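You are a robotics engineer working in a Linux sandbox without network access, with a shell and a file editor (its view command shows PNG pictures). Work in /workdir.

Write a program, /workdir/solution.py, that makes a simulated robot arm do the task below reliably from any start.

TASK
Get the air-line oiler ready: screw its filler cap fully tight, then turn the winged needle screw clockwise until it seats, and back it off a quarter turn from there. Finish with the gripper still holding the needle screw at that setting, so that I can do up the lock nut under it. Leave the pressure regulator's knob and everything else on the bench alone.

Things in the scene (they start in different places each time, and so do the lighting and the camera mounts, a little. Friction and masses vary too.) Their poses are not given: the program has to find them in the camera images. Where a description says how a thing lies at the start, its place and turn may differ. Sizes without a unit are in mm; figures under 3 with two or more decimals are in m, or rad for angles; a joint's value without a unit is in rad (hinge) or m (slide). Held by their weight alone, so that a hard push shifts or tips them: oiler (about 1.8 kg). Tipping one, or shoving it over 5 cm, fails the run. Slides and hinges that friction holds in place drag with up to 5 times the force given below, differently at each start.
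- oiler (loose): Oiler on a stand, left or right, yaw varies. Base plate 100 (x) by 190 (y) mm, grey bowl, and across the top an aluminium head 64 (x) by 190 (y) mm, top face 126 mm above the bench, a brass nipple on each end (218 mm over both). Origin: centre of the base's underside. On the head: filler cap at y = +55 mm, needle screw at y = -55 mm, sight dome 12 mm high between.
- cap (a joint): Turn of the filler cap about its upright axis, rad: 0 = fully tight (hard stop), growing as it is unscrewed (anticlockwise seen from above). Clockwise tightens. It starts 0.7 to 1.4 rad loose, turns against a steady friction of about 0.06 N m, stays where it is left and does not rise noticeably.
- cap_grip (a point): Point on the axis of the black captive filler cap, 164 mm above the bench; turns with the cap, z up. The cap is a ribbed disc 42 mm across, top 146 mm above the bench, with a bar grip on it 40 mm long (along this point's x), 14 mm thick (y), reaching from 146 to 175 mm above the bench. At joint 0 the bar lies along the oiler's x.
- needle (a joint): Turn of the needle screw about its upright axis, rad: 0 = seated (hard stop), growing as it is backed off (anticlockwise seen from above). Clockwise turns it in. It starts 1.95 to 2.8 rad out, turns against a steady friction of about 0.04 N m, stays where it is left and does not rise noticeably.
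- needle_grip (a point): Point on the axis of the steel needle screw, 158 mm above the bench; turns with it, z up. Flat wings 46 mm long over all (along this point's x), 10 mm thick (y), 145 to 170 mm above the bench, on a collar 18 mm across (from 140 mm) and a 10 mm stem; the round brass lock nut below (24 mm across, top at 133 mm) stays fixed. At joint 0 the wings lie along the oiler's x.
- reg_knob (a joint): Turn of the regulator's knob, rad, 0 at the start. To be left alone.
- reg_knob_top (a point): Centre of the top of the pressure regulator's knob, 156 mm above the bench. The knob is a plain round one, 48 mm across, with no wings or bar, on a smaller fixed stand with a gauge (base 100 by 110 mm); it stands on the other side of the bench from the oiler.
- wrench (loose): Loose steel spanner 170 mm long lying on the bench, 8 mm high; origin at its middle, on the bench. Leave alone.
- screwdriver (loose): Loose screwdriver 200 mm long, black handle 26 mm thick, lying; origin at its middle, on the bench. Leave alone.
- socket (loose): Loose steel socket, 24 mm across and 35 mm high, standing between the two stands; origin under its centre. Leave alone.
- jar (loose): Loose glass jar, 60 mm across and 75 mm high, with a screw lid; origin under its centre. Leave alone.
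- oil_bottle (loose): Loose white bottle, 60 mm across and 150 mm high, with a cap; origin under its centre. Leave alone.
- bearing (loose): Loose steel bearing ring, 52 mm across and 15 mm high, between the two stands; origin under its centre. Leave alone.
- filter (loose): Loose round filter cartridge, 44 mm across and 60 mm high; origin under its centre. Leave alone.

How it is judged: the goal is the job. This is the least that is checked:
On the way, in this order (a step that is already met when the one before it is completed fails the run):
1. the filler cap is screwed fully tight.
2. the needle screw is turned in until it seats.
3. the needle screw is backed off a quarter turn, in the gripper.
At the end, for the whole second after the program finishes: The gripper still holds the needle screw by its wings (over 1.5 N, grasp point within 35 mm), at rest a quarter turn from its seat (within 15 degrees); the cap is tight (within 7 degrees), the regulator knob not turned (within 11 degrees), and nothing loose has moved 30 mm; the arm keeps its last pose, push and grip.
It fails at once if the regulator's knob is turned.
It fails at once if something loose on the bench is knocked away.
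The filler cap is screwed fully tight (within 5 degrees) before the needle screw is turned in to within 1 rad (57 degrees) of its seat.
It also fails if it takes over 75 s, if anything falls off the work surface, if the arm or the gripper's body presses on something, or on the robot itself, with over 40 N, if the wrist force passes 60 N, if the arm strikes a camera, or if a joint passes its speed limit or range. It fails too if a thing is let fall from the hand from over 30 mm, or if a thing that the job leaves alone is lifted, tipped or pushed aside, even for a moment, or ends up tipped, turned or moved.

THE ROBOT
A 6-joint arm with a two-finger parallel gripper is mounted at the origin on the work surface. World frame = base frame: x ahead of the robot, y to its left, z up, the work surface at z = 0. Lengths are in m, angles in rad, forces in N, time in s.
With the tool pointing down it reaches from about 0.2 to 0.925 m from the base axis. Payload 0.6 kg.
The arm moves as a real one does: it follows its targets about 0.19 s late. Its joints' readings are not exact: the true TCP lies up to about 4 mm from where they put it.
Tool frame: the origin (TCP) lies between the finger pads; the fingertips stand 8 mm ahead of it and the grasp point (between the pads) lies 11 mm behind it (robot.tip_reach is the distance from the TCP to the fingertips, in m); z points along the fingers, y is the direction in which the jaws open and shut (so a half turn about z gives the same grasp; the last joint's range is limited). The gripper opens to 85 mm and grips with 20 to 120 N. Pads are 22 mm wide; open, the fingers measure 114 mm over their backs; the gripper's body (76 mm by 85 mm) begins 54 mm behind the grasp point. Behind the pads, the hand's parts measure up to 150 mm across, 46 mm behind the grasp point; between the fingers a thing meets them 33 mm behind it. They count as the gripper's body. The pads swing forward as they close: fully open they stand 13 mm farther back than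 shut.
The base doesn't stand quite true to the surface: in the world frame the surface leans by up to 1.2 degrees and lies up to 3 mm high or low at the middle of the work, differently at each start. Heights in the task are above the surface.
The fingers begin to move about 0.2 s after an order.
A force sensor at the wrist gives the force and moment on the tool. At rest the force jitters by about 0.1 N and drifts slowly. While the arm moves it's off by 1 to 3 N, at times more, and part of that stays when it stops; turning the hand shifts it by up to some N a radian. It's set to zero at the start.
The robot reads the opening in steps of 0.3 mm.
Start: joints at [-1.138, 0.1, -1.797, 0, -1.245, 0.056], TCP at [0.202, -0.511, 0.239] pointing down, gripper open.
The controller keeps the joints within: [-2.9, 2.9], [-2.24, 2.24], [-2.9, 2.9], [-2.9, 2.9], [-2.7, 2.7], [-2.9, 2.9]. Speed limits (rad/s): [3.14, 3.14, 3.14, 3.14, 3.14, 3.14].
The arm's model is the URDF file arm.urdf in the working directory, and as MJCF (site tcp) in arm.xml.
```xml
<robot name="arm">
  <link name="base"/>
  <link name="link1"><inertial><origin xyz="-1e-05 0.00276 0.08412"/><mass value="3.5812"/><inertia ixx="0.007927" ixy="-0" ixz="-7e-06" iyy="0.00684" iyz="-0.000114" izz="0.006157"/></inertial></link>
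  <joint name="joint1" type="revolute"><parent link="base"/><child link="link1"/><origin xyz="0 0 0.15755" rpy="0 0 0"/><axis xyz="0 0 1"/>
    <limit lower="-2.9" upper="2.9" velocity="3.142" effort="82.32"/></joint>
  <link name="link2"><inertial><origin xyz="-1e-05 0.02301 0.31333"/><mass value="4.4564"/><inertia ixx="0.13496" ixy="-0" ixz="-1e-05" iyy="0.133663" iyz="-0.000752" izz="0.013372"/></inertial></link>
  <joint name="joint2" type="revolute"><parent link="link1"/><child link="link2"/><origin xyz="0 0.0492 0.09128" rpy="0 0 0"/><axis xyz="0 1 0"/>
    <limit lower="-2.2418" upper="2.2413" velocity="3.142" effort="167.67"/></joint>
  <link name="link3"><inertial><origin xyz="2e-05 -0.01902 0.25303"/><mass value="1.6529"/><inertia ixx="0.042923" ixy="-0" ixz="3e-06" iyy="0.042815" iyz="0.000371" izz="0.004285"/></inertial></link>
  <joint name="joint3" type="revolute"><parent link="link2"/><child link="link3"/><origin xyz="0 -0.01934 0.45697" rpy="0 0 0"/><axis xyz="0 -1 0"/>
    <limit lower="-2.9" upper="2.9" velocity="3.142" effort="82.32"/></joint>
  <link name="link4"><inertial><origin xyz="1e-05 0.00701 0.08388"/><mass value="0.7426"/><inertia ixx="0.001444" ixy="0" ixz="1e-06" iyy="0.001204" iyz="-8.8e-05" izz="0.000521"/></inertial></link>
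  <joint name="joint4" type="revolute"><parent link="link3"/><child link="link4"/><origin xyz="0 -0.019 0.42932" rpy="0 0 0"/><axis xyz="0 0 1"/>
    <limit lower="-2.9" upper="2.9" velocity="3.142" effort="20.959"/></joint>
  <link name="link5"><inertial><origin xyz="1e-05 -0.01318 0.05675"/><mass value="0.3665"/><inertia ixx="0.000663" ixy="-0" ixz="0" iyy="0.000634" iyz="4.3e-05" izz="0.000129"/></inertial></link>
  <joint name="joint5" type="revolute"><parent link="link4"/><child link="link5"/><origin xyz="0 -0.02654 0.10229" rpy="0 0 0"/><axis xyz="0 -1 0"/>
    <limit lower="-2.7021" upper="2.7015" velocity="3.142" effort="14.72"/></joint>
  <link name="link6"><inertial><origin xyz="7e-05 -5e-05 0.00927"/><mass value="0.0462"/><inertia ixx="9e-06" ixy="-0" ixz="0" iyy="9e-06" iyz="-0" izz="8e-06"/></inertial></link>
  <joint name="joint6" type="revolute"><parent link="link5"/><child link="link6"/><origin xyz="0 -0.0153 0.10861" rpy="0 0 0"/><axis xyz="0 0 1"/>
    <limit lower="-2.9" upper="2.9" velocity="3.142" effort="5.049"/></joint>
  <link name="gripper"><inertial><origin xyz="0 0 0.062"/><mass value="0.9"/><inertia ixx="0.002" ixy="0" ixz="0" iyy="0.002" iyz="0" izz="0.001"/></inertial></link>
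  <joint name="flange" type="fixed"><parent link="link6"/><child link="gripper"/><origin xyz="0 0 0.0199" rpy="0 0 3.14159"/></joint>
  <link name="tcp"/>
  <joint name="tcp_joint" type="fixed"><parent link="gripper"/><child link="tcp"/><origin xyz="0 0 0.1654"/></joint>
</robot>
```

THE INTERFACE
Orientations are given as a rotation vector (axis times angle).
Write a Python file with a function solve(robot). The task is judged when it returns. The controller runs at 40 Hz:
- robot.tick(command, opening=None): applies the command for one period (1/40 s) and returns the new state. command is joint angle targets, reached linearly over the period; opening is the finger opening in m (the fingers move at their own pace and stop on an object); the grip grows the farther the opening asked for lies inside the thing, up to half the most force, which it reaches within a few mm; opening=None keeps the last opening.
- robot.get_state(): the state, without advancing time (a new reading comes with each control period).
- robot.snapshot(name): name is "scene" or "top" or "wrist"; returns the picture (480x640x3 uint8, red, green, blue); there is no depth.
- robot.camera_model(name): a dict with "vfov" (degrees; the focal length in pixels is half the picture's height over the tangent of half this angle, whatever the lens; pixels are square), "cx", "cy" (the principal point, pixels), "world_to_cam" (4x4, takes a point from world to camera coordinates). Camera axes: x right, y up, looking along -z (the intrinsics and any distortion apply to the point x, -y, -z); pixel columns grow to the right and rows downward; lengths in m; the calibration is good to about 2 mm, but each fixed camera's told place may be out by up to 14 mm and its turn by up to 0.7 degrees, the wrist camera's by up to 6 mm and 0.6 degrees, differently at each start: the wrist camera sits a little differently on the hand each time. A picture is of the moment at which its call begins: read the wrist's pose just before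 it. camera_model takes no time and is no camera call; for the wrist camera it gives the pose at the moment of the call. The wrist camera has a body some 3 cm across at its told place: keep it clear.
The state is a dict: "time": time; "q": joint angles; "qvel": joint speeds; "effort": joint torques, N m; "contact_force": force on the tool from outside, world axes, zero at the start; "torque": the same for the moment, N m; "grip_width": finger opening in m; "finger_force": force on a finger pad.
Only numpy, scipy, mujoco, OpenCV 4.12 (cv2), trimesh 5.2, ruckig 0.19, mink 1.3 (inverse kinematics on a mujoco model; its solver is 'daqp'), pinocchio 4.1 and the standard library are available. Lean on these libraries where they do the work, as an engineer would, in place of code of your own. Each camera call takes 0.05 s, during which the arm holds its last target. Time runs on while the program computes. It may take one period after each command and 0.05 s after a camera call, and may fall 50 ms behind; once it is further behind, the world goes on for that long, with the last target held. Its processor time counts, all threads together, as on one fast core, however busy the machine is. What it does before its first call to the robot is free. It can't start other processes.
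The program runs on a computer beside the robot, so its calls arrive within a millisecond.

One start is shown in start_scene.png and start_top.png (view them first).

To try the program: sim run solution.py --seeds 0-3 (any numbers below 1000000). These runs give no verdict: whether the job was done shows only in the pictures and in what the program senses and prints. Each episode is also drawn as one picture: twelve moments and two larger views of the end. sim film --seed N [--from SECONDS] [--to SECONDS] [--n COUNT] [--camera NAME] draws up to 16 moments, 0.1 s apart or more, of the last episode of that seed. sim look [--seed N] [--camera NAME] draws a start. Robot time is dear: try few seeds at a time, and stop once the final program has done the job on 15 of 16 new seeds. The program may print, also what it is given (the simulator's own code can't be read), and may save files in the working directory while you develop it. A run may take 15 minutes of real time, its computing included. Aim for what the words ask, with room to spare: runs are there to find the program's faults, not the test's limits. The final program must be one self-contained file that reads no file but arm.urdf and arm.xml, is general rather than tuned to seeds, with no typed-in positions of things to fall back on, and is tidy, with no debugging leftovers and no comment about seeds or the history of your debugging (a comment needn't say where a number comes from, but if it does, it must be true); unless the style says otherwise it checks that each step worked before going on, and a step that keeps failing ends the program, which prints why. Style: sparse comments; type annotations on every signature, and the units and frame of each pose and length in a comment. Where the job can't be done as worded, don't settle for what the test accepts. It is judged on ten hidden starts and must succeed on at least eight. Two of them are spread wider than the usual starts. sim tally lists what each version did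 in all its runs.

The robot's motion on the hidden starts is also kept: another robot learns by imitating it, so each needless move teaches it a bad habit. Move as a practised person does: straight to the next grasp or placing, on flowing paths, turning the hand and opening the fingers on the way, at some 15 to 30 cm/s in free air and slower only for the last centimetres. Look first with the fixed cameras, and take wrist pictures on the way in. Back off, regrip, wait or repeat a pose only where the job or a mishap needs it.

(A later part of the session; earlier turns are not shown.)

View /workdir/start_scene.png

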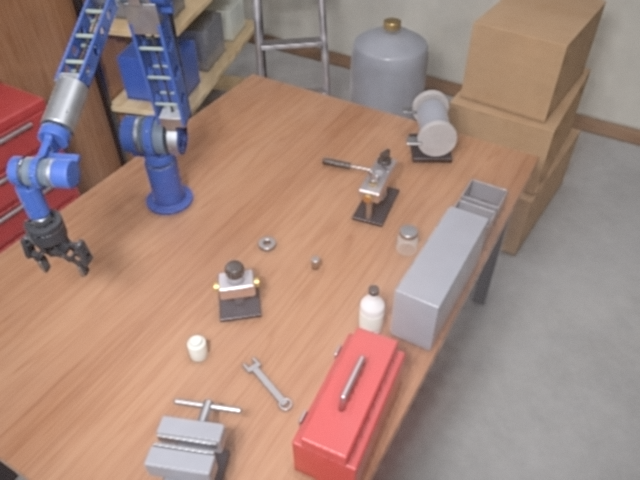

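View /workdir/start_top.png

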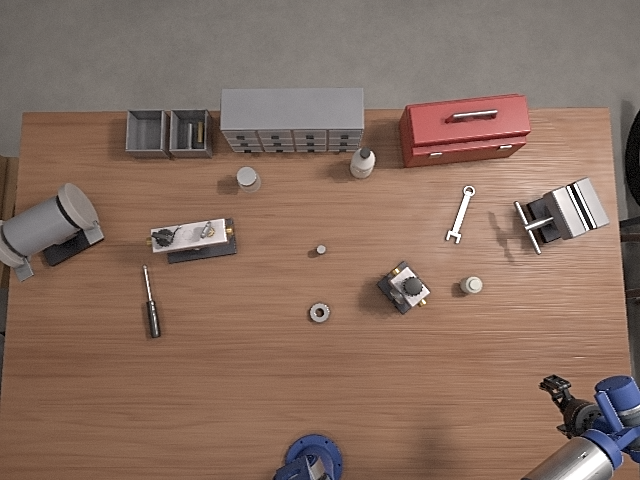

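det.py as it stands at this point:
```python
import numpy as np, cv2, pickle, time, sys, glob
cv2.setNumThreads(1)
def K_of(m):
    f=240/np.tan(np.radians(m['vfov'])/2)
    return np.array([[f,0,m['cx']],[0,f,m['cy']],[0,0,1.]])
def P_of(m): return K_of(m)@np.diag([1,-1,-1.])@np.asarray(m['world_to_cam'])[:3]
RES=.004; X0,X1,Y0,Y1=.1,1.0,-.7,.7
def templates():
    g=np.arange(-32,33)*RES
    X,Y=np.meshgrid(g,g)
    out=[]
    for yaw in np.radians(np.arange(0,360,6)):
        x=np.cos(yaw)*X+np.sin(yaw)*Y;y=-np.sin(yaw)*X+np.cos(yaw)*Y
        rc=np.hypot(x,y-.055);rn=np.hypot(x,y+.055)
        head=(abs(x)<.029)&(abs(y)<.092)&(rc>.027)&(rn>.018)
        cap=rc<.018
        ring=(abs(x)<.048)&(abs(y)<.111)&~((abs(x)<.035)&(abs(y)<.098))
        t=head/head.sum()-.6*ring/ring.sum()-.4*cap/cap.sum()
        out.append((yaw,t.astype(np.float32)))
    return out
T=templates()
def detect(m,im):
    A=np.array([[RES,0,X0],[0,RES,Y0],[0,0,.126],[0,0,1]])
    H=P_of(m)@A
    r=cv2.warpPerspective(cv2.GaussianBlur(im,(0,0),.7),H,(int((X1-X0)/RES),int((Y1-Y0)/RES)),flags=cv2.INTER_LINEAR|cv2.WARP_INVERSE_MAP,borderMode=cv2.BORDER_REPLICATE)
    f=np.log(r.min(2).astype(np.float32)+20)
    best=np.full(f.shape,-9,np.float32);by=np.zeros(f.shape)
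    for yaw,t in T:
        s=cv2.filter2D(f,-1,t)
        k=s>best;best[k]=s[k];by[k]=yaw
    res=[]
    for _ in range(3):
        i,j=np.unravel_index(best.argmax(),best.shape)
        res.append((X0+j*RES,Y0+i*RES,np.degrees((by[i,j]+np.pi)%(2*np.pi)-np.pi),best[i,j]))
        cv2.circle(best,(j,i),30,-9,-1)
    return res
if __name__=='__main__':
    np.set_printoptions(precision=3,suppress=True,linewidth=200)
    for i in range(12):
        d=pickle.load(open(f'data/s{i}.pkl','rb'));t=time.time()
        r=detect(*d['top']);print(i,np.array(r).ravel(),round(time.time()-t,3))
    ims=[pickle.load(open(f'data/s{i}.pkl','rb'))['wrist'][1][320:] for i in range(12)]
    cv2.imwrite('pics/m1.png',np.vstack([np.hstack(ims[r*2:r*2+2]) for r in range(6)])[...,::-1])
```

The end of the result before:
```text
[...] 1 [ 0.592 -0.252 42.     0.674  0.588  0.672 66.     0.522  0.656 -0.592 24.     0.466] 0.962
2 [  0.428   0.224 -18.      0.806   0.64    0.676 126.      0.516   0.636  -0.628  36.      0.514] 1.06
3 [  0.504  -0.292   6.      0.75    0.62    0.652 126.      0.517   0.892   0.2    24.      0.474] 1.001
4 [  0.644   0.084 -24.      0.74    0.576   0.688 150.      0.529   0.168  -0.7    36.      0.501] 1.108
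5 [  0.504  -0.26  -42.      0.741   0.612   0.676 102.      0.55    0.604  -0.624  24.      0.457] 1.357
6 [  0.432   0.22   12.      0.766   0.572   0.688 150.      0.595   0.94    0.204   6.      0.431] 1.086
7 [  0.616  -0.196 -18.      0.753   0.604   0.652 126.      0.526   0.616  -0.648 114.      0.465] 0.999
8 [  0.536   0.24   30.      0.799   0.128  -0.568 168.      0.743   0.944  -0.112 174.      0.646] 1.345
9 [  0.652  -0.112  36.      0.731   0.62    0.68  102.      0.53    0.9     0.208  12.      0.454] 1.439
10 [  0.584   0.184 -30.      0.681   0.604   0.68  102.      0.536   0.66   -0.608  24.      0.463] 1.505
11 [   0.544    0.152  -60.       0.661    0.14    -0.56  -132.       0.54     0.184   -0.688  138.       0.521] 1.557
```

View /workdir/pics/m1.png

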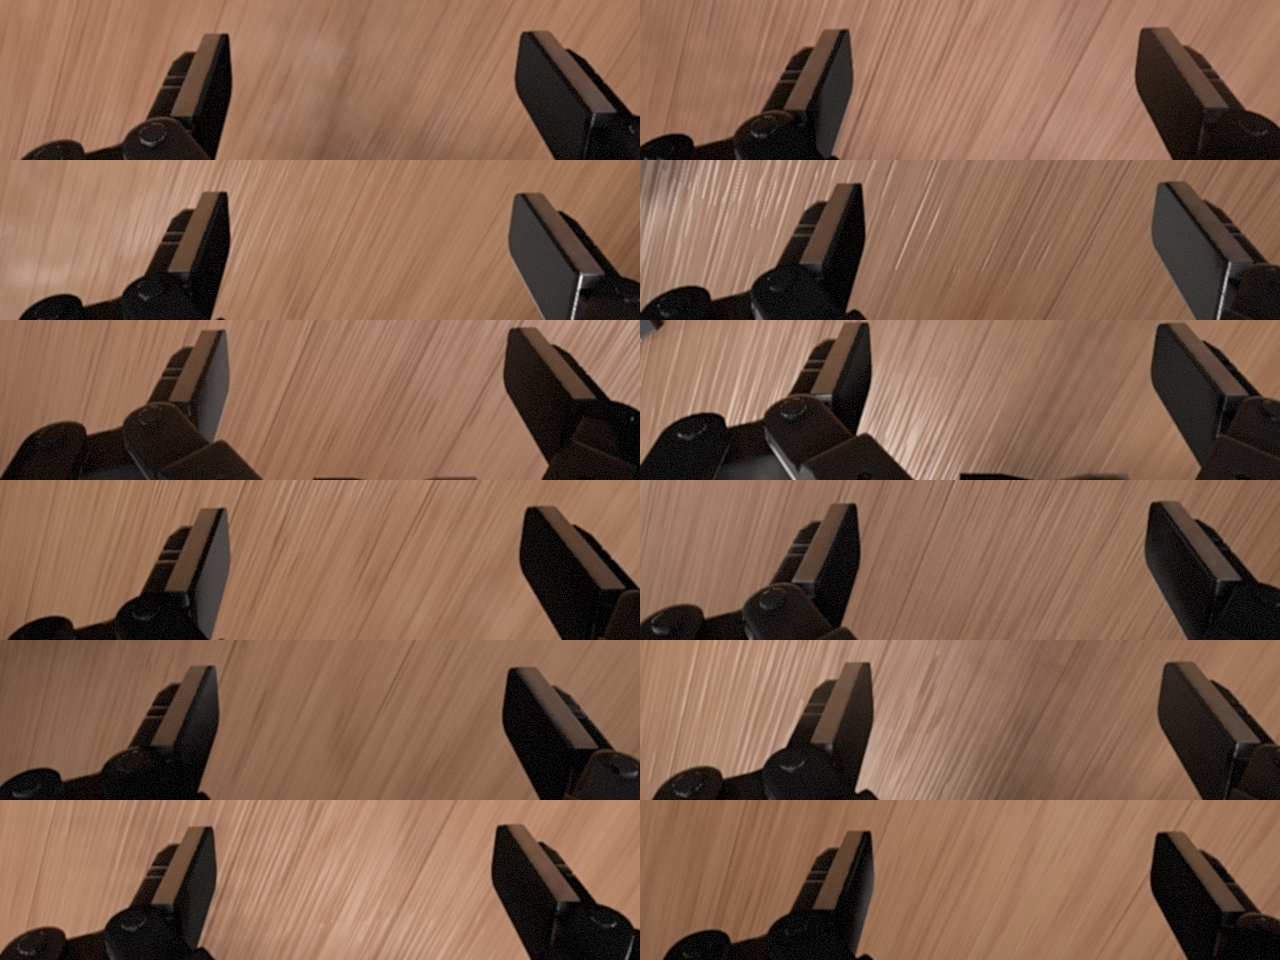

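```bash
cd /workdir; { sed -n '1,/^if __name__/p' det.py | sed '$d'; cat <<'E'
import mujoco
from scipy.spatial.transform import Rotation as Rot
M=mujoco.MjModel.from_xml_path('arm.xml');D=mujoco.MjData(M)
def fk(q):
    D.qpos[:]=q;mujoco.mj_kinematics(M,D);mujoco.mj_comPos(M,D)
    return D.site_xpos[0].copy(),D.site_xmat[0].reshape(3,3).copy()
def ik(p,yaw,q):
    R=Rot.from_euler('z',yaw).as_matrix()@np.diag([1,-1,-1.]);q=q.copy();J=np.zeros((6,6))
    for _ in range(4):
        pp,RR=fk(q);mujoco.mj_jacSite(M,D,J[:3],J[3:],0)
        q+=np.linalg.solve(J,np.r_[p-pp,Rot.from_matrix(R@RR.T).as_rotvec()])
    return q
def solve(robot):
    st=robot.get_state();log=[];pics=[]
    top=(robot.camera_model('top'),robot.snapshot('top'))
    def pic(tag):
        s=robot.get_state();m=robot.camera_model('wrist');pics.append((tag,s,m,robot.snapshot('wrist')))
    pic('start')
    x,y,yaw,_=detect(*top)[0];yaw=np.radians(yaw)
    cap=np.array([x-.055*np.sin(yaw),y+.055*np.cos(yaw)]);nd=2*np.array([x,y])-cap
    q=st['q'].copy();p,R=fk(q);cur=np.r_[p,np.arctan2(R[1,0],R[0,0])]
    def go(g,T,shots=(),op=None):
        nonlocal q,cur
        n=int(T*40);a=cur.copy()
        for i in range(1,n+1):
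            u=i/n;s=u**3*(10-15*u+6*u*u);cur=a+(np.array(g)-a)*s
            q=ik(cur[:3],cur[3],q);r=robot.tick(q,op);log.append((q.copy(),r))
            if i in [int(k*n) for k in shots]:pic('move')
    go([*cap,.30,yaw+1.05],3.2,(.6,.7,.8,.9))
    go(cur,.5);pic('cap30')
    go([*cap,.22,yaw+1.05],.8,(.6,));go(cur,.4);pic('cap22')
    go(cur,.8,op=.045);pic('cap22n')
    go([*nd,.22,yaw-.75],1.5,(.6,));go(cur,.4);pic('nd22')
    go([*(cap+nd)/2,.30,yaw-.75],1.0,op=.085);go(cur,.4);pic('mid30')
    pickle.dump(dict(top=top,pics=pics,log=log,det=(x,y,yaw)),open(f'/workdir/data/a_{int(x*1000)}_{int(y*1000)}.pkl','wb'))
E
} > app.py; sim run app.py --seeds 0-3; ls data
cat > mont2.py <<'E'
import pickle,cv2,numpy as np,sys
d=pickle.load(open(sys.argv[1],'rb'))
ims=[p[3] for p in d['pics']][-12:]
while len(ims)%3: ims.append(ims[0]*0)
cv2.imwrite('pics/m1.png',np.vstack([np.hstack(ims[r*3:r*3+3]) for r in range(len(ims)//3)])[...,::-1])
E
python mont2.py data/a_476*
```

View /workdir/pics/m1.png

```text
seed 0: ran (11.47 s, 0.52 s of it while the program computed)
  peaks (forces smoothed over 0.04 s; joint_speed as a share of its limit): {'wrist_N': 1.29, 'joint_speed': 0.59}
seed 1: ran (11.43 s, 0.48 s of it while the program computed)
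  peaks (forces smoothed over 0.04 s; joint_speed as a share of its limit): {'wrist_N': 0.72, 'joint_speed': 0.62}
seed 2: ran (11.37 s, 0.42 s of it while the program computed)
  peaks (forces smoothed over 0.04 s; joint_speed as a share of its limit): {'wrist_N': 1.25, 'joint_speed': 0.59}
seed 3: ran (11.65 s, 0.7 s of it while the program computed)
  peaks (forces smoothed over 0.04 s; joint_speed as a share of its limit): {'wrist_N': 0.64, 'joint_speed': 0.59}
seed 0 drawn, picture: /workdir/pics/film_16_0.png
seed 1 drawn, picture: /workdir/pics/film_16_1.png
seed 2 drawn, picture: /workdir/pics/film_16_2.png
seed 3 drawn, picture: /workdir/pics/film_16_3.png
4 run
a_428_224.pkl
a_476_256.pkl
a_504_-291.pkl
a_592_-251.pkl
s0.pkl
s1.pkl
s10.pkl
s11.pkl
s2.pkl
s3.pkl
s4.pkl
s5.pkl
s6.pkl
s7.pkl
s8.pkl
s9.pkl
```

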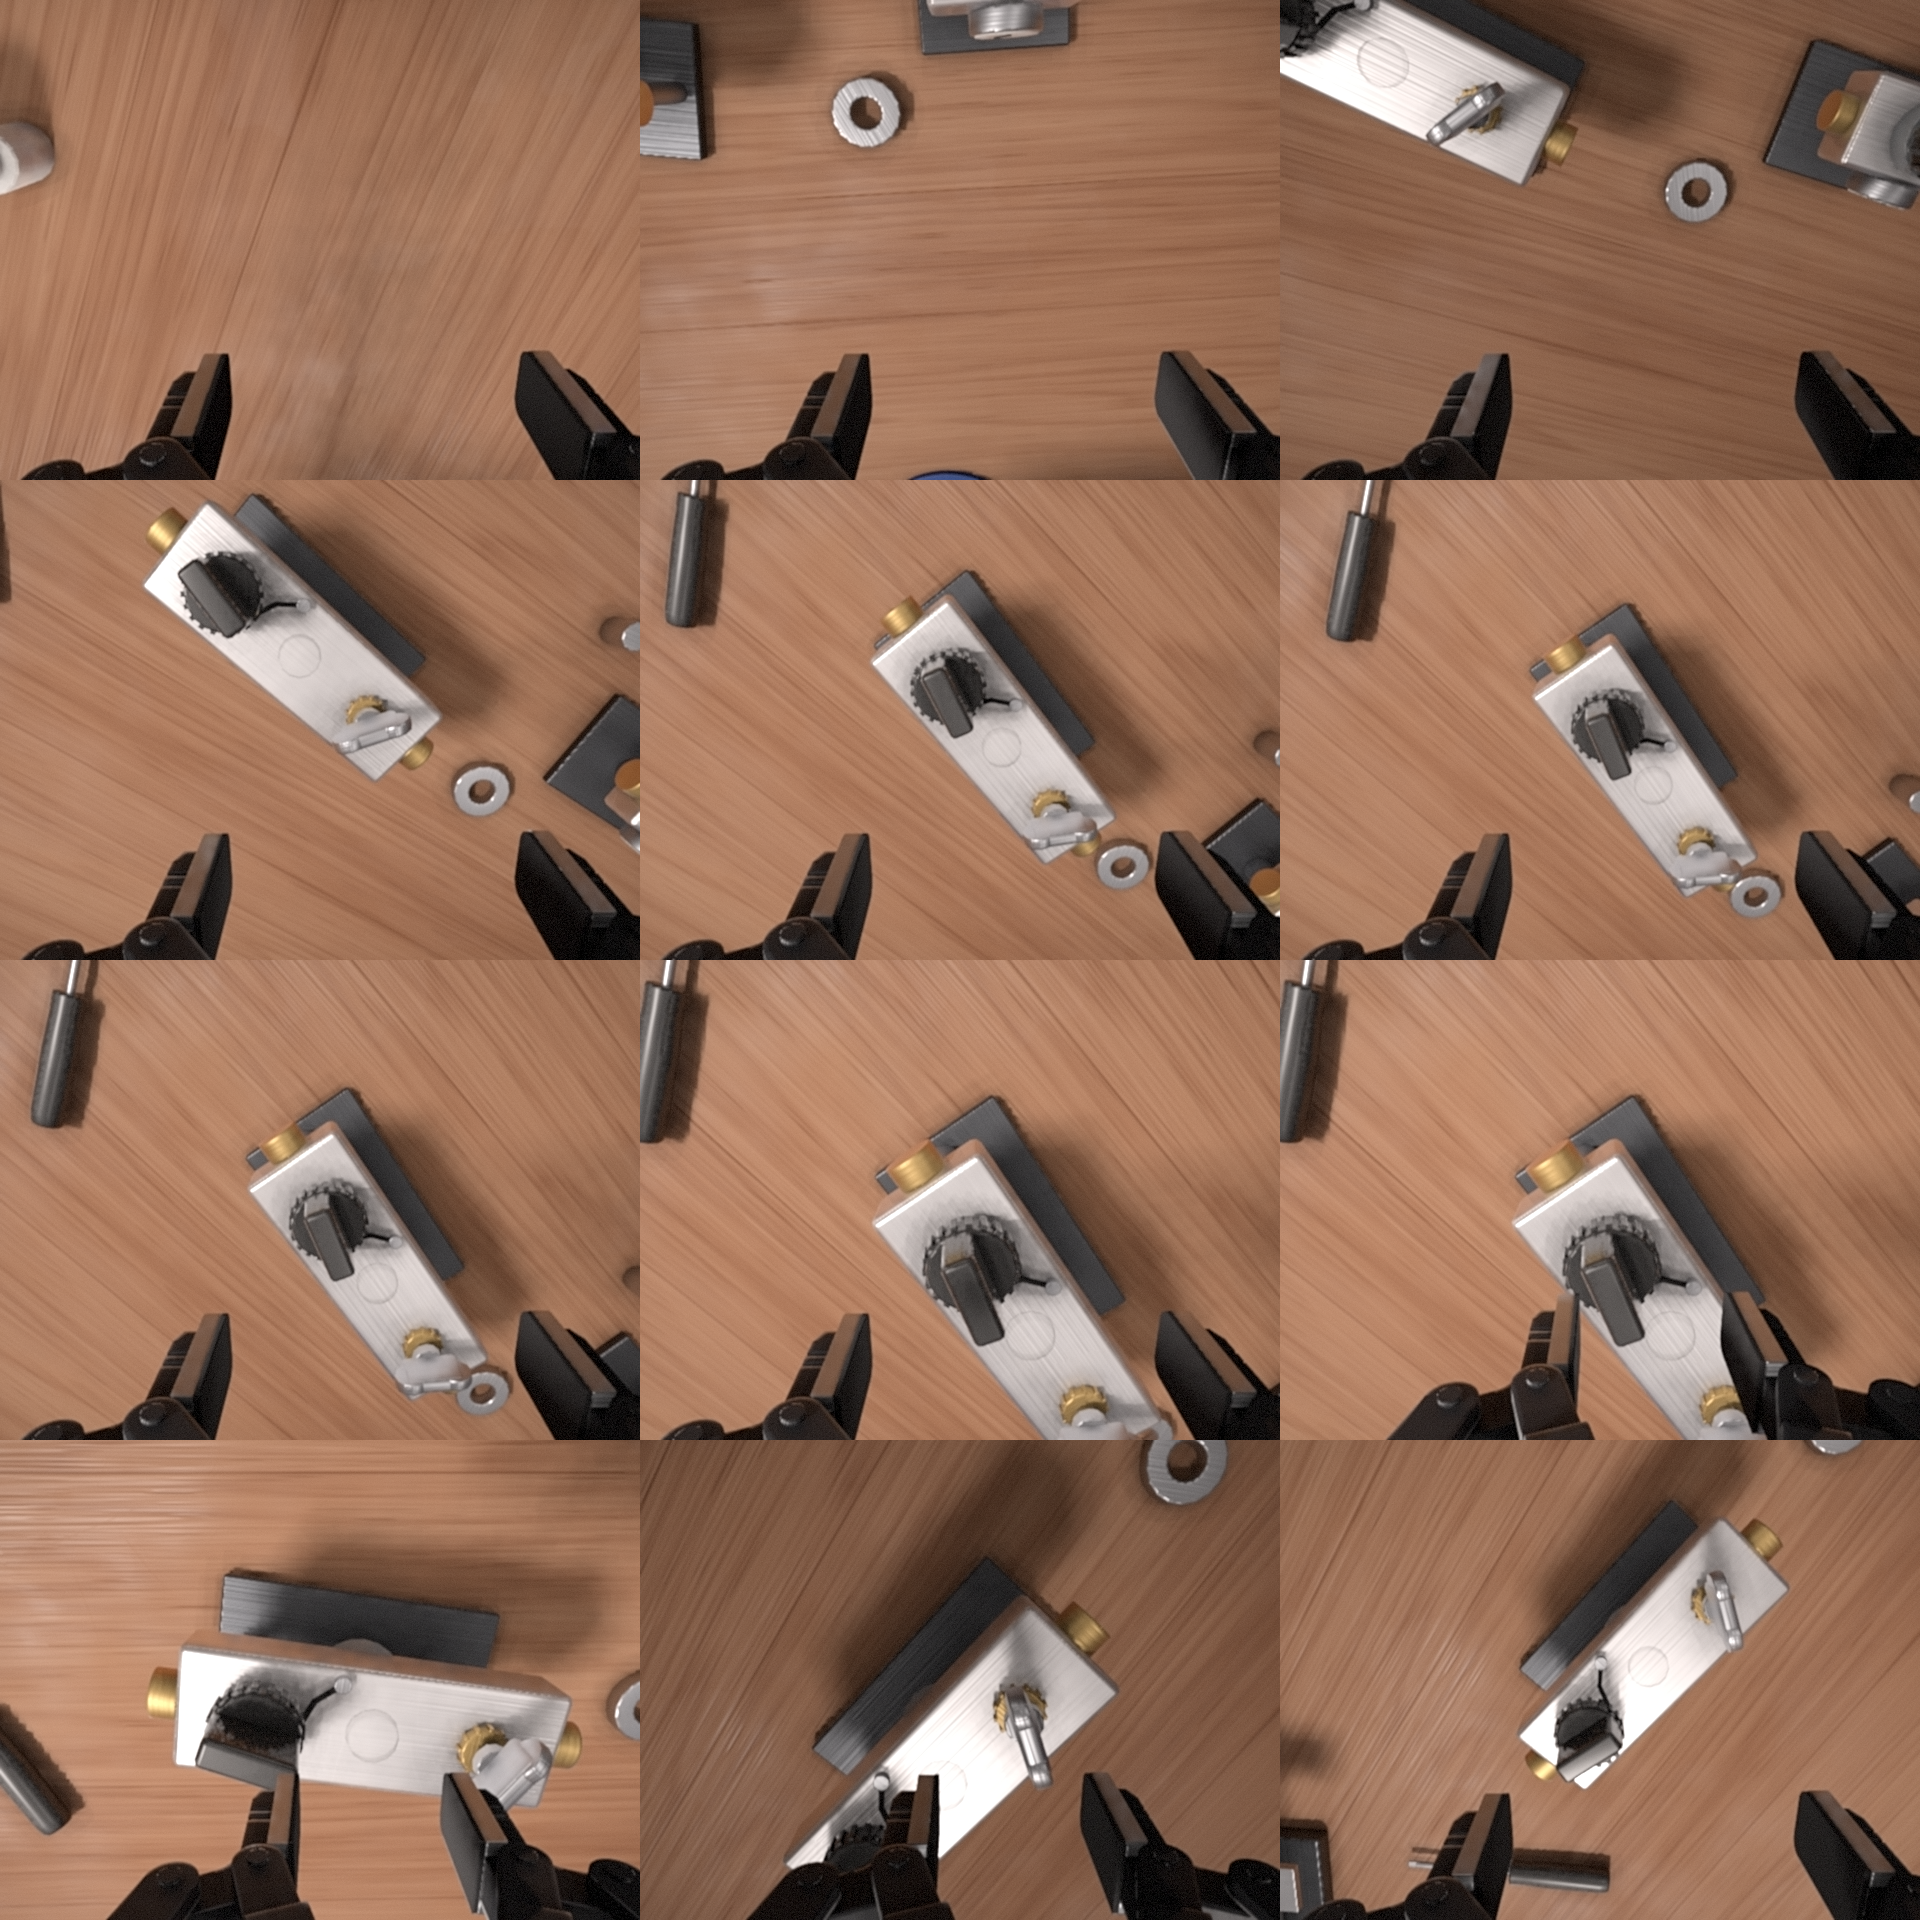

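```bash
cd /workdir; cat > mont3.py <<'E'
import pickle,cv2,numpy as np,sys,glob
rows=[]
for f in ['a_428_224','a_504_-291','a_592_-251']:
    d=pickle.load(open(f'data/{f}.pkl','rb'))
    rows.append(np.hstack([d['pics'][k][3] for k in (-9,-6,-2)]))
cv2.imwrite('pics/m1.png',np.vstack(rows)[...,::-1])
d=pickle.load(open(f'data/a_476_256.pkl','rb'))
P=d['pics']
z=lambda k,x,y:cv2.resize(P[k][3][y:y+160,x:x+160],None,fx=4,fy=4,interpolation=cv2.INTER_CUBIC)
cv2.imwrite('pics/m2.png',np.vstack([np.hstack([z(-5,260,240),z(-8,340,280),z(-2,310,200)]),np.hstack([z(0,130,320),z(0,480,320),z(-3,440,240)])])[...,::-1])
np.set_printoptions(precision=4,suppress=True,linewidth=200)
L=d['log']
for i in range(0,len(L),8): print(round(L[i][1]['time'],3),L[i][0]-L[i][1]['q'],L[i][1]['contact_force'],L[i][1]['torque'],round(L[i][1]['grip_width'],4))
E
python mont3.py
```

View /workdir/pics/m1.png

View /workdir/pics/m2.png

```text
0.642 [ 0.     -0.0012 -0.0013 -0.0001  0.002   0.    ] [-0.1188  0.0473  0.1706] [0.003  0.005  0.0012] 0.0853
0.842 [ 0.0035 -0.0054 -0.0047 -0.0001  0.0008 -0.0029] [-0.0053 -0.1481 -0.096 ] [-0.0114  0.0026  0.0007] 0.0853
1.042 [ 0.0162 -0.0204 -0.0195 -0.0001 -0.0001 -0.0123] [-0.0792 -0.0035  0.3812] [-0.0195  0.0152  0.0015] 0.0853
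1.242 [ 0.0373 -0.0439 -0.0415 -0.0001 -0.0023 -0.0254] [-0.8744  0.1259 -0.2316] [-0.0298  0.02   -0.0035] 0.0853
1.442 [ 0.0677 -0.0694 -0.062  -0.0001 -0.0075 -0.0352] [-0.3796 -1.4722 -0.3744] [-0.0219  0.0172  0.0008] 0.0853
1.642 [ 0.1099 -0.0899 -0.073  -0.0001 -0.0172 -0.0337] [ 0.0261 -0.3421  1.8418] [-0.0349  0.0282 -0.0003] 0.0853
1.842 [ 0.1641 -0.0949 -0.0674 -0.0001 -0.0279 -0.0149] [-0.3471 -0.4054 -0.3566] [-0.0162  0.0443 -0.0011] 0.0853
2.042 [ 0.2212 -0.0722 -0.0424 -0.0001 -0.0308  0.017 ] [ 0.4333 -0.0386 -0.3955] [-0.0274  0.0515  0.0057] 0.0853
2.242 [ 0.2547 -0.0189 -0.0018 -0.0001 -0.0192  0.0375] [-0.6401 -1.3737  0.3422] [-0.0124  0.0342  0.0009] 0.0853
2.442 [ 0.2405  0.0447  0.0443 -0.0001 -0.0017  0.0248] [-1.4852  0.9745 -1.6046] [-0.008   0.0578  0.0071] 0.0853
2.692 [ 0.1564  0.0783  0.07   -0.0001  0.0067 -0.012 ] [-2.2819 -0.8539 -0.403 ] [-0.0413  0.0813  0.0123] 0.0853
2.892 [ 0.1291  0.101   0.0955 -0.0001  0.0043 -0.0421] [-1.6282 -2.6511  0.815 ] [-0.0261  0.0534  0.0193] 0.0853
3.142 [ 0.0767  0.0857  0.088  -0.0001 -0.0028 -0.0505] [-1.7541 -1.2475  0.1118] [-0.0519  0.0728  0.0204] 0.0853
3.392 [ 0.0376  0.0543  0.0589 -0.0001 -0.006  -0.0375] [-1.9673 -1.243   0.4386] [-0.0007  0.0485  0.0228] 0.0853
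3.592 [ 0.0252  0.043   0.0483 -0.0001 -0.0061 -0.0306] [-1.9819 -0.9392 -0.102 ] [-0.0364  0.0579  0.0161] 0.0853
3.842 [ 0.0087  0.0153  0.0179 -0.0001 -0.0026 -0.0118] [-1.3175 -1.5083  0.0663] [-0.047   0.0602  0.0256] 0.0853
4.042 [ 0.0025  0.0041  0.0048 -0.0001 -0.0007 -0.003 ] [-1.5144 -1.3482  0.2299] [-0.0388  0.0568  0.0206] 0.0853
4.242 [ 0.0007  0.001   0.001  -0.0001 -0.0001 -0.0004] [-1.6332 -1.663   0.2149] [-0.0527  0.0546  0.0288] 0.0853
4.442 [ 0.0003  0.0004  0.0003 -0.0001  0.     -0.    ] [-1.4391 -1.6984 -0.1489] [-0.0466  0.0574  0.011 ] 0.0853
4.692 [ 0.0001  0.0012 -0.0033 -0.0001  0.0045  0.    ] [-1.7225 -1.7384 -0.0934] [-0.0597  0.0597  0.0201] 0.0853
4.892 [-0.      0.0108 -0.0293 -0.0001  0.0377  0.    ] [-1.3656 -1.7378  0.7581] [-0.0491  0.0618  0.0142] 0.0853
5.142 [-0.      0.0144 -0.0282 -0.0001  0.0432  0.    ] [-3.0295 -2.2355 -2.404 ] [-0.0505  0.055   0.0204] 0.0853
5.342 [-0.      0.0107 -0.0179 -0.0001  0.0294  0.    ] [-1.5417 -1.6213  0.0485] [-0.0437  0.0606  0.0149] 0.0853
5.542 [-0.      0.0015 -0.0028 -0.0001  0.0056  0.    ] [-1.5347 -1.7638 -0.2111] [-0.0562  0.0508  0.0205] 0.0853
5.742 [-0.      0.0006 -0.0009 -0.0001  0.0008  0.    ] [-1.31   -1.6472  0.1737] [-0.0464  0.0542  0.0182] 0.0853
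5.992 [-0.      0.0002 -0.0002 -0.0001  0.0001  0.    ] [-1.4339 -1.2809 -0.2037] [-0.0552  0.0653  0.0215] 0.0853
6.192 [-0.      0.0001 -0.0001  0.0001  0.      0.    ] [-1.6035 -1.6397 -0.3067] [-0.0583  0.0533  0.0176] 0.0699
6.392 [-0.      0.     -0.      0.0001  0.      0.    ] [-1.5123 -1.7894  0.0589] [-0.0479  0.0611  0.0279] 0.045
6.592 [-0.      0.     -0.      0.0001  0.      0.    ] [-1.481  -1.4218 -0.1264] [-0.0451  0.0641  0.0197] 0.045
6.842 [-0.0007 -0.0008 -0.0009  0.0001  0.0001  0.0085] [-1.6234 -1.4521 -0.082 ] [-0.0605  0.0608  0.0185] 0.045
7.042 [-0.0085 -0.0106 -0.0106  0.0001  0.0013  0.0935] [-1.554  -1.5071  0.2504] [-0.0373  0.0596  0.0202] 0.045
7.242 [-0.0205 -0.0242 -0.0255  0.0001  0.0029  0.2323] [-1.2651 -0.5435 -0.7864] [-0.0301  0.0485  0.0178] 0.045
7.442 [-0.0309 -0.0338 -0.0356  0.0001  0.0034  0.3409] [-2.3751  0.7321 -0.4794] [-0.0151  0.0537  0.013 ] 0.045
7.692 [-0.0259 -0.0256 -0.0259  0.0001  0.0019  0.2696] [-2.2451 -0.1918  0.4488] [-0.0357  0.0449  0.0104] 0.045
7.892 [-0.0271 -0.0248 -0.0247  0.0001  0.0011  0.2677] [-0.2101  0.8659  0.625 ] [0.0073 0.0311 0.0077] 0.045
8.092 [-0.0161 -0.014  -0.0131  0.0001  0.0005  0.1528] [-0.9358  0.4402  0.5252] [0.0023 0.0207 0.0073] 0.045
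8.292 [-0.0046 -0.004  -0.0029  0.0001  0.0002  0.0399] [ 0.0118  0.0973 -0.3027] [-0.0036  0.0223 -0.0044] 0.045
8.492 [-0.0012 -0.0012 -0.0004  0.0001  0.      0.006 ] [-0.2112  0.1579 -0.0571] [0.0075 0.0168 0.001 ] 0.045
8.742 [-0.0004 -0.0003 -0.0001  0.0001 -0.      0.0005] [-0.3825  0.0667  0.0592] [ 0.0165  0.0144 -0.0041] 0.045
8.942 [ 0.0064  0.0002  0.0127  0.0001 -0.0121  0.0059] [-0.3641 -0.1254 -0.3931] [0.0032 0.0202 0.0029] 0.0474
9.142 [ 0.021   0.0033  0.0421  0.0001 -0.038   0.0193] [ 0.0061 -0.1305  0.0428] [-0.0157  0.0262 -0.001 ] 0.0756
9.342 [ 0.0256  0.0084  0.0571  0.0001 -0.0499  0.0249] [ 0.1764  0.2381 -0.3312] [0.0034 0.0151 0.0059] 0.085
9.542 [ 0.0165  0.0079  0.0406  0.0001 -0.0348  0.0171] [-0.0083  0.2542 -0.7786] [0.0116 0.0097 0.0069] 0.085
9.742 [ 0.004   0.0023  0.0106  0.0001 -0.0096  0.0047] [-0.5481  0.2316  0.2108] [0.0187 0.0047 0.0024] 0.085
9.942 [ 0.0006  0.0003  0.0021  0.0001 -0.0014  0.0007] [-0.2923  0.1987 -0.1057] [ 0.0051  0.0185 -0.0012] 0.085
```

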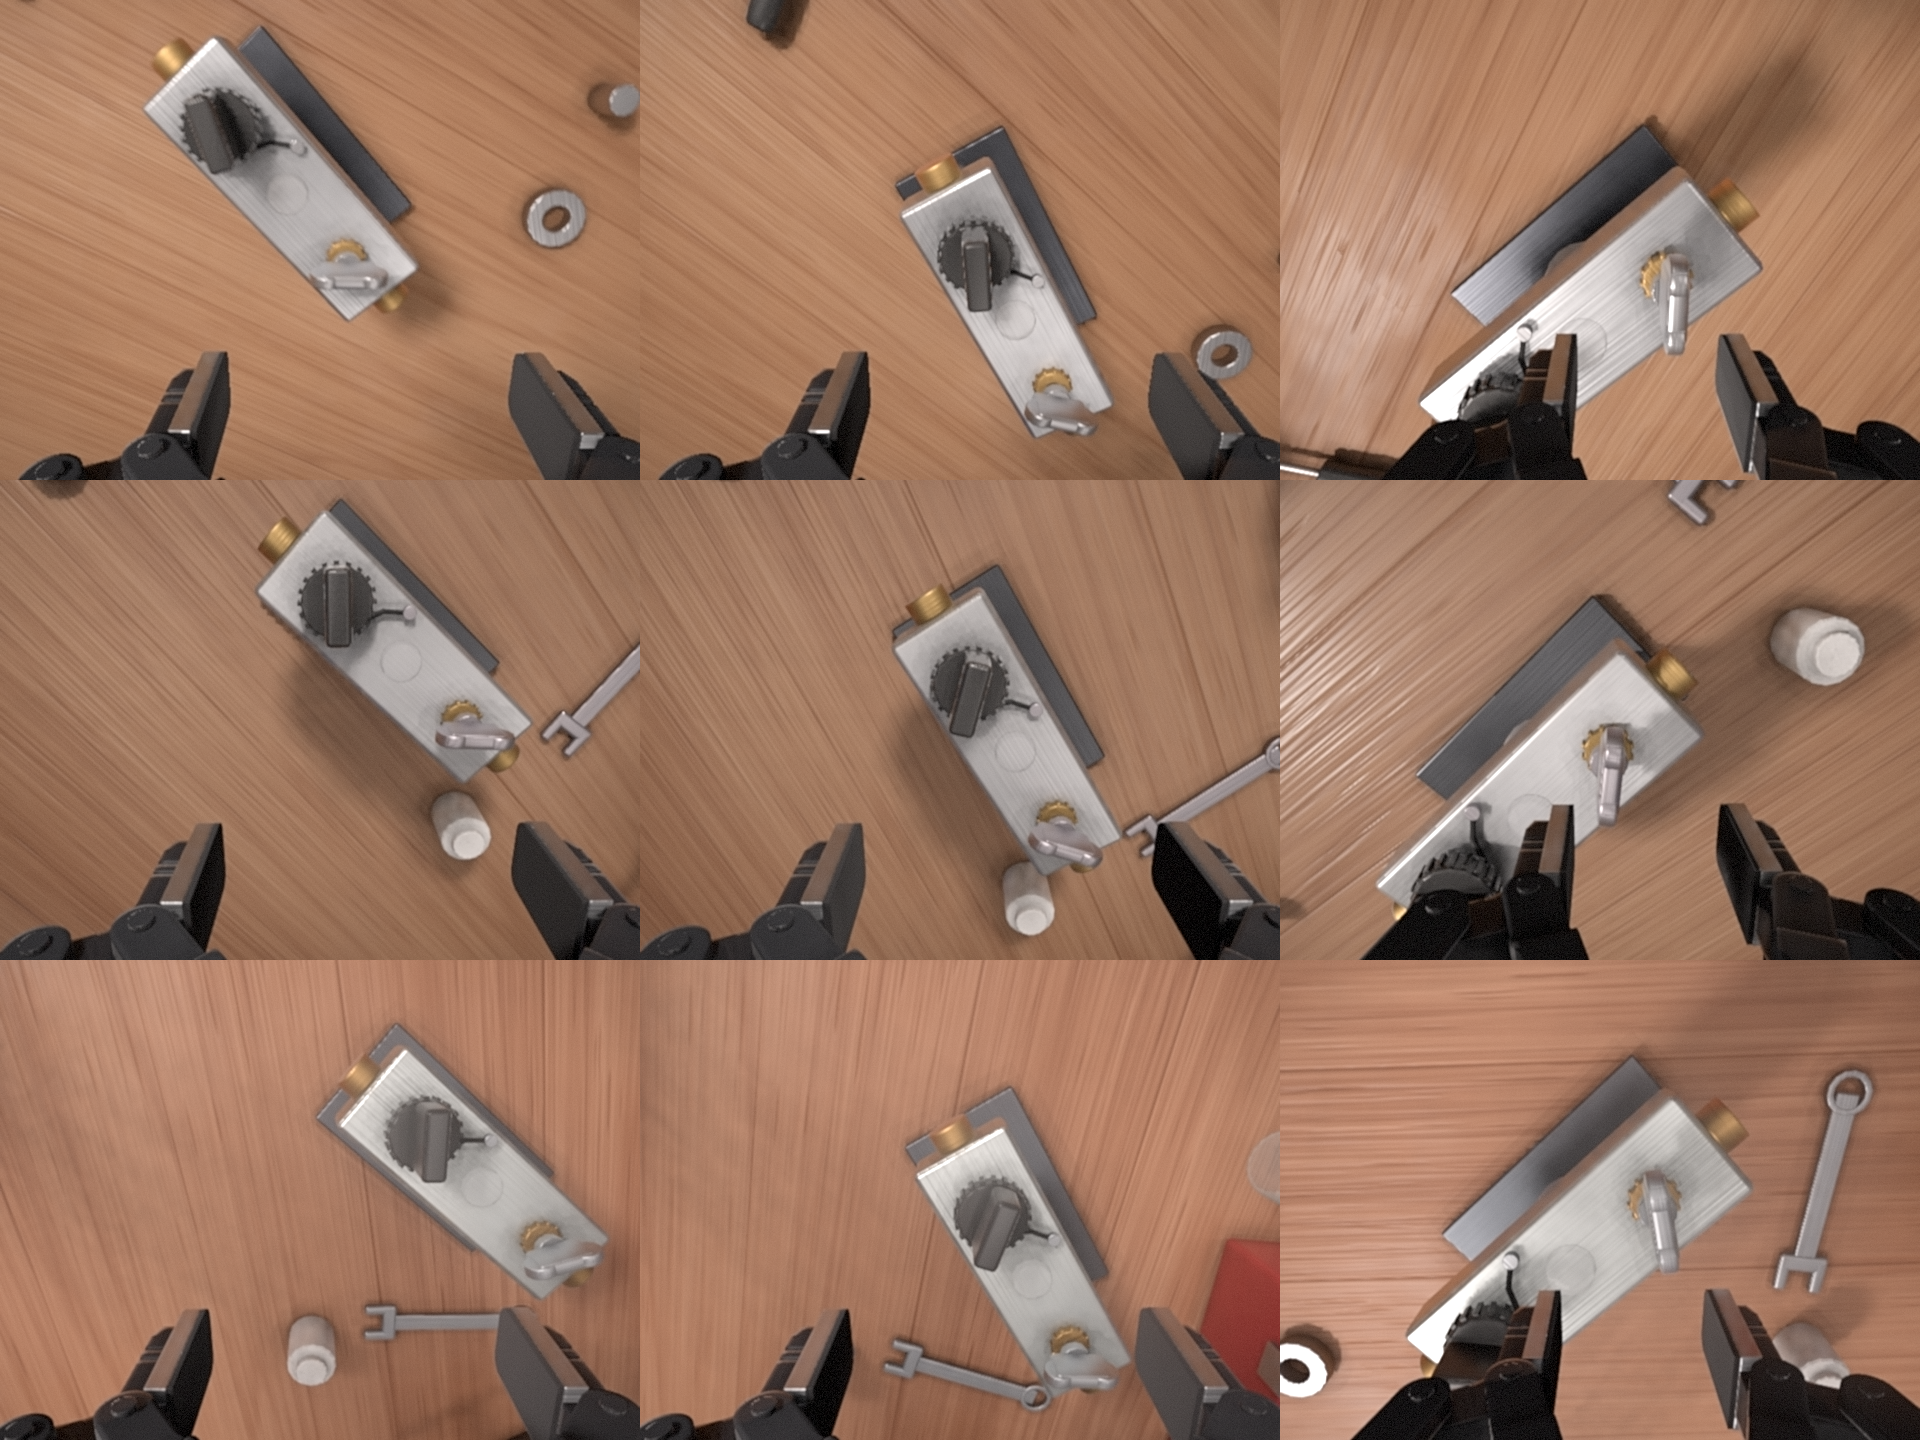

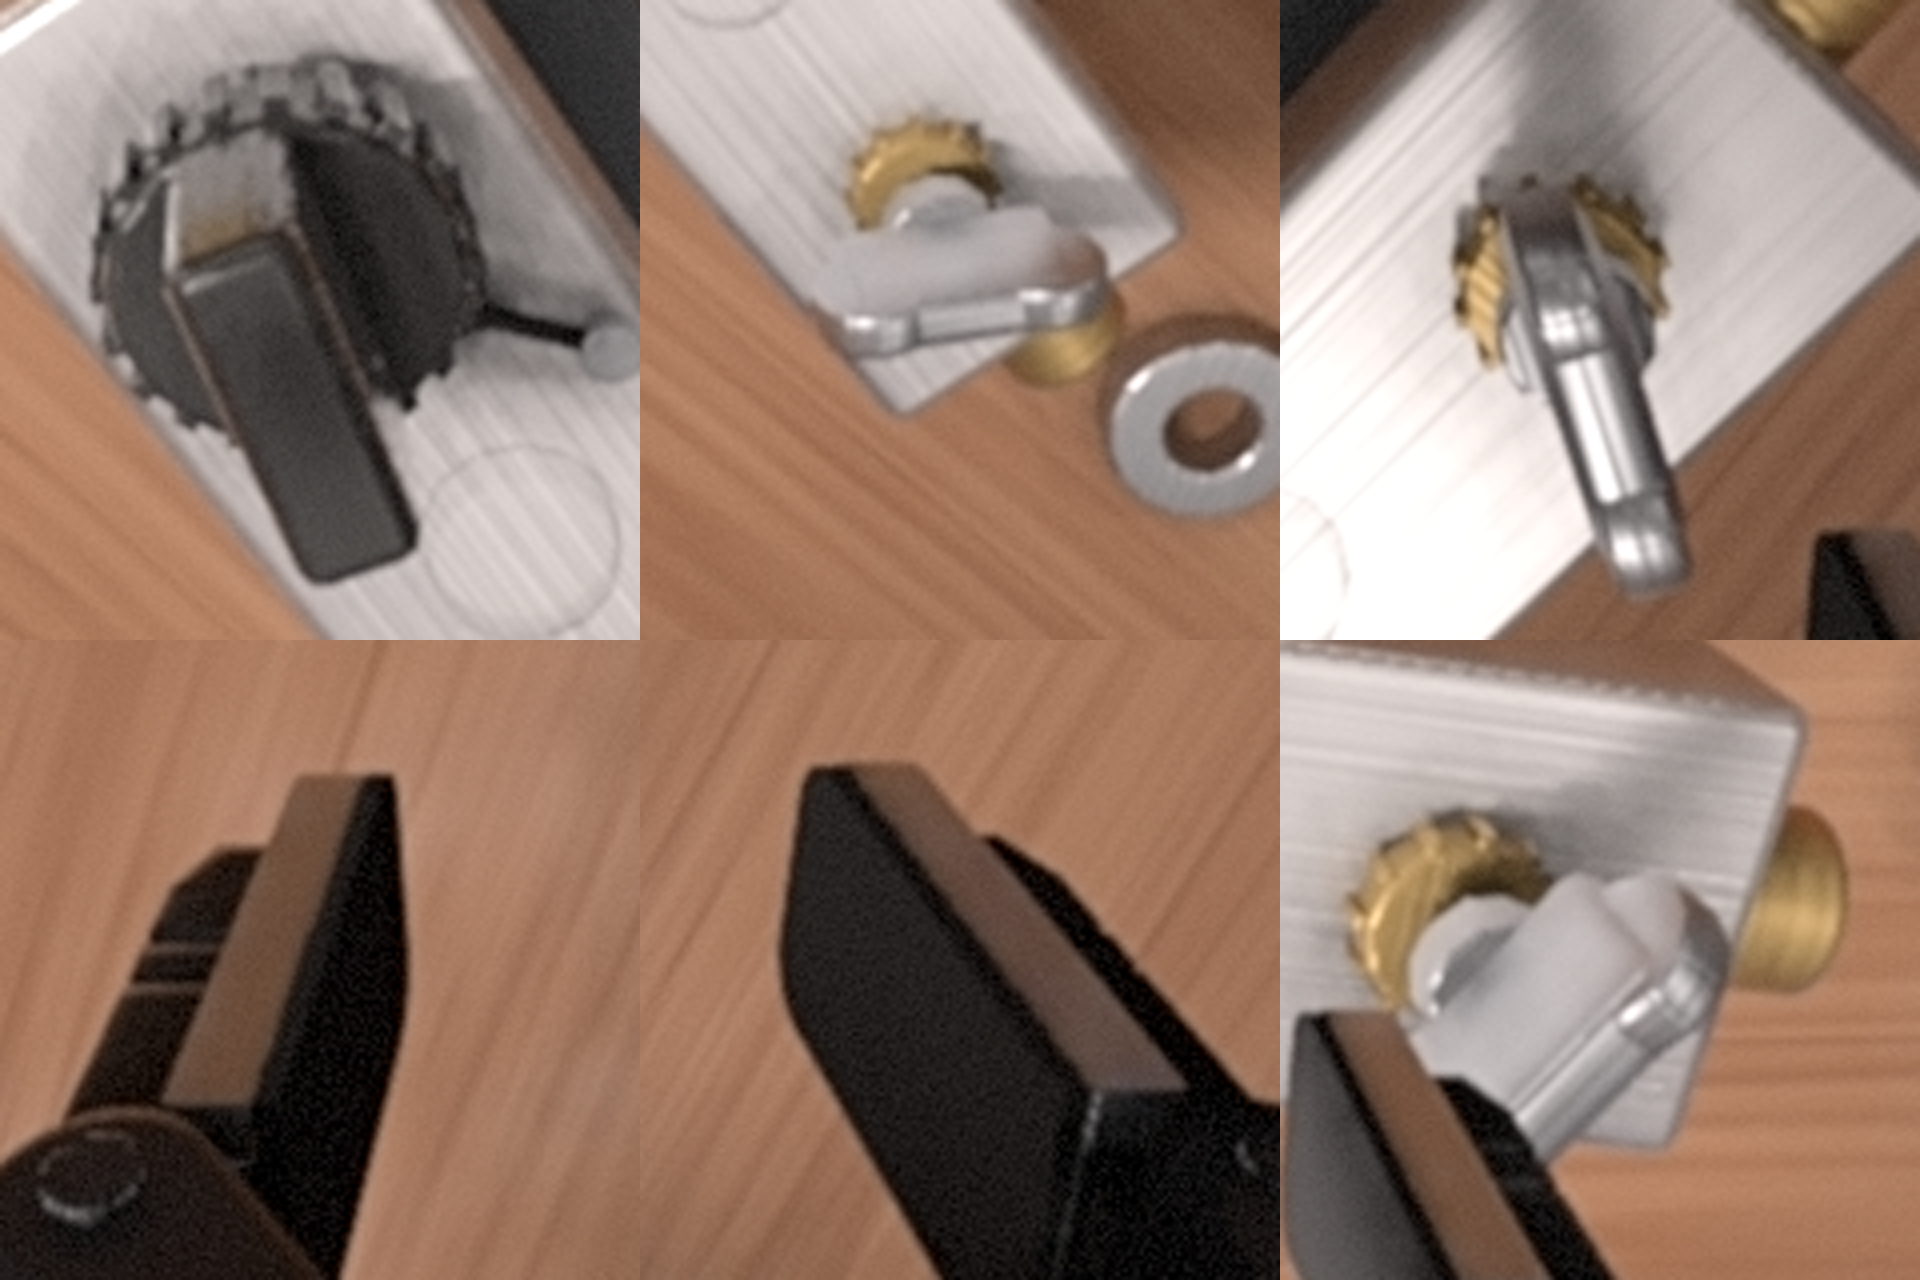

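```bash
cd /workdir; cat > fit0.py <<'E'
import numpy as np, cv2, pickle, glob, mujoco
from scipy.optimize import least_squares
from scipy.spatial.transform import Rotation as Rot
from det import K_of
np.set_printoptions(precision=2,suppress=True,linewidth=200)
M=mujoco.MjModel.from_xml_path('arm.xml');D=mujoco.MjData(M)
def fk(q):
    D.qpos[:]=q;mujoco.mj_kinematics(M,D);T=np.eye(4);T[:3,3]=D.site_xpos[0];T[:3,:3]=D.site_xmat[0].reshape(3,3);return T
def se3(p):
    T=np.eye(4);T[:3,:3]=cv2.Rodrigues(np.array(p[3:6],float))[0];T[:3,3]=p[:3];return T
FL=np.diag([1,-1,-1,1.])
def proj(K,T,X,k1=0):
    c=X@T[:3,:3].T+T[:3,3];n=c[:,:2]/c[:,2:]
    n=n*(1+k1*(n**2).sum(1,keepdims=True))
    return n*K[0,0]+K[:2,2]
if __name__=='__main__':
    tiles=[]
    for f in sorted(glob.glob('data/a_*')):
        d=pickle.load(open(f,'rb'))
        for tag,s,m,im in d['pics'][::3]:
            print(tag,(np.linalg.inv(fk(s['q']))@np.linalg.inv(m['world_to_cam']))[:3,3]*1000)
    ims=[]
    for i in range(12):
        d=pickle.load(open(f'data/s{i}.pkl','rb'));ims.append(d['wrist'][1])
    m=d['wrist'][0];T=FL@m['world_to_cam']@fk(d['state']['q'])
    X=np.array([[x,y,z] for y in(-.0427,.0427) for x,z in((.011,-.005),(-.011,-.005),(-.011,-.0425),(.011,-.0425))])
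    print(proj(K_of(m),T,X))
    im=cv2.resize(np.mean(ims,0).astype(np.uint8)[280:],None,fx=2,fy=2)
    for u in proj(K_of(m),T,X): cv2.circle(im,(int(u[0]*2),int((u[1]-280)*2)),3,(0,255,0),-1)
    cv2.imwrite('pics/m1.png',im[...,::-1])
E
python fit0.py
```

View /workdir/pics/m1.png

```text
start [  81.83  -12.92 -135.02]
move [  81.83  -12.92 -135.02]
move [  81.83  -12.92 -135.01]
move [  81.83  -12.92 -135.02]
start [  81.83  -12.94 -135.01]
move [  81.83  -12.94 -135.01]
move [  81.83  -12.94 -135.01]
move [  81.83  -12.93 -135.02]
start [  81.83  -12.93 -135.01]
move [  81.83  -12.93 -135.01]
move [  81.83  -12.93 -135.01]
move [  81.83  -12.93 -135.01]
start [  81.83  -12.94 -135.01]
move [  81.83  -12.94 -135.02]
move [  81.83  -12.94 -135.01]
move [  81.83  -12.94 -135.01]
[[222.58 325.07]
 [227.37 388.71]
 [198.32 484.82]
 [190.1  406.98]
 [513.68 324.84]
 [504.88 388.53]
 [559.49 484.66]
 [574.65 406.75]]
```

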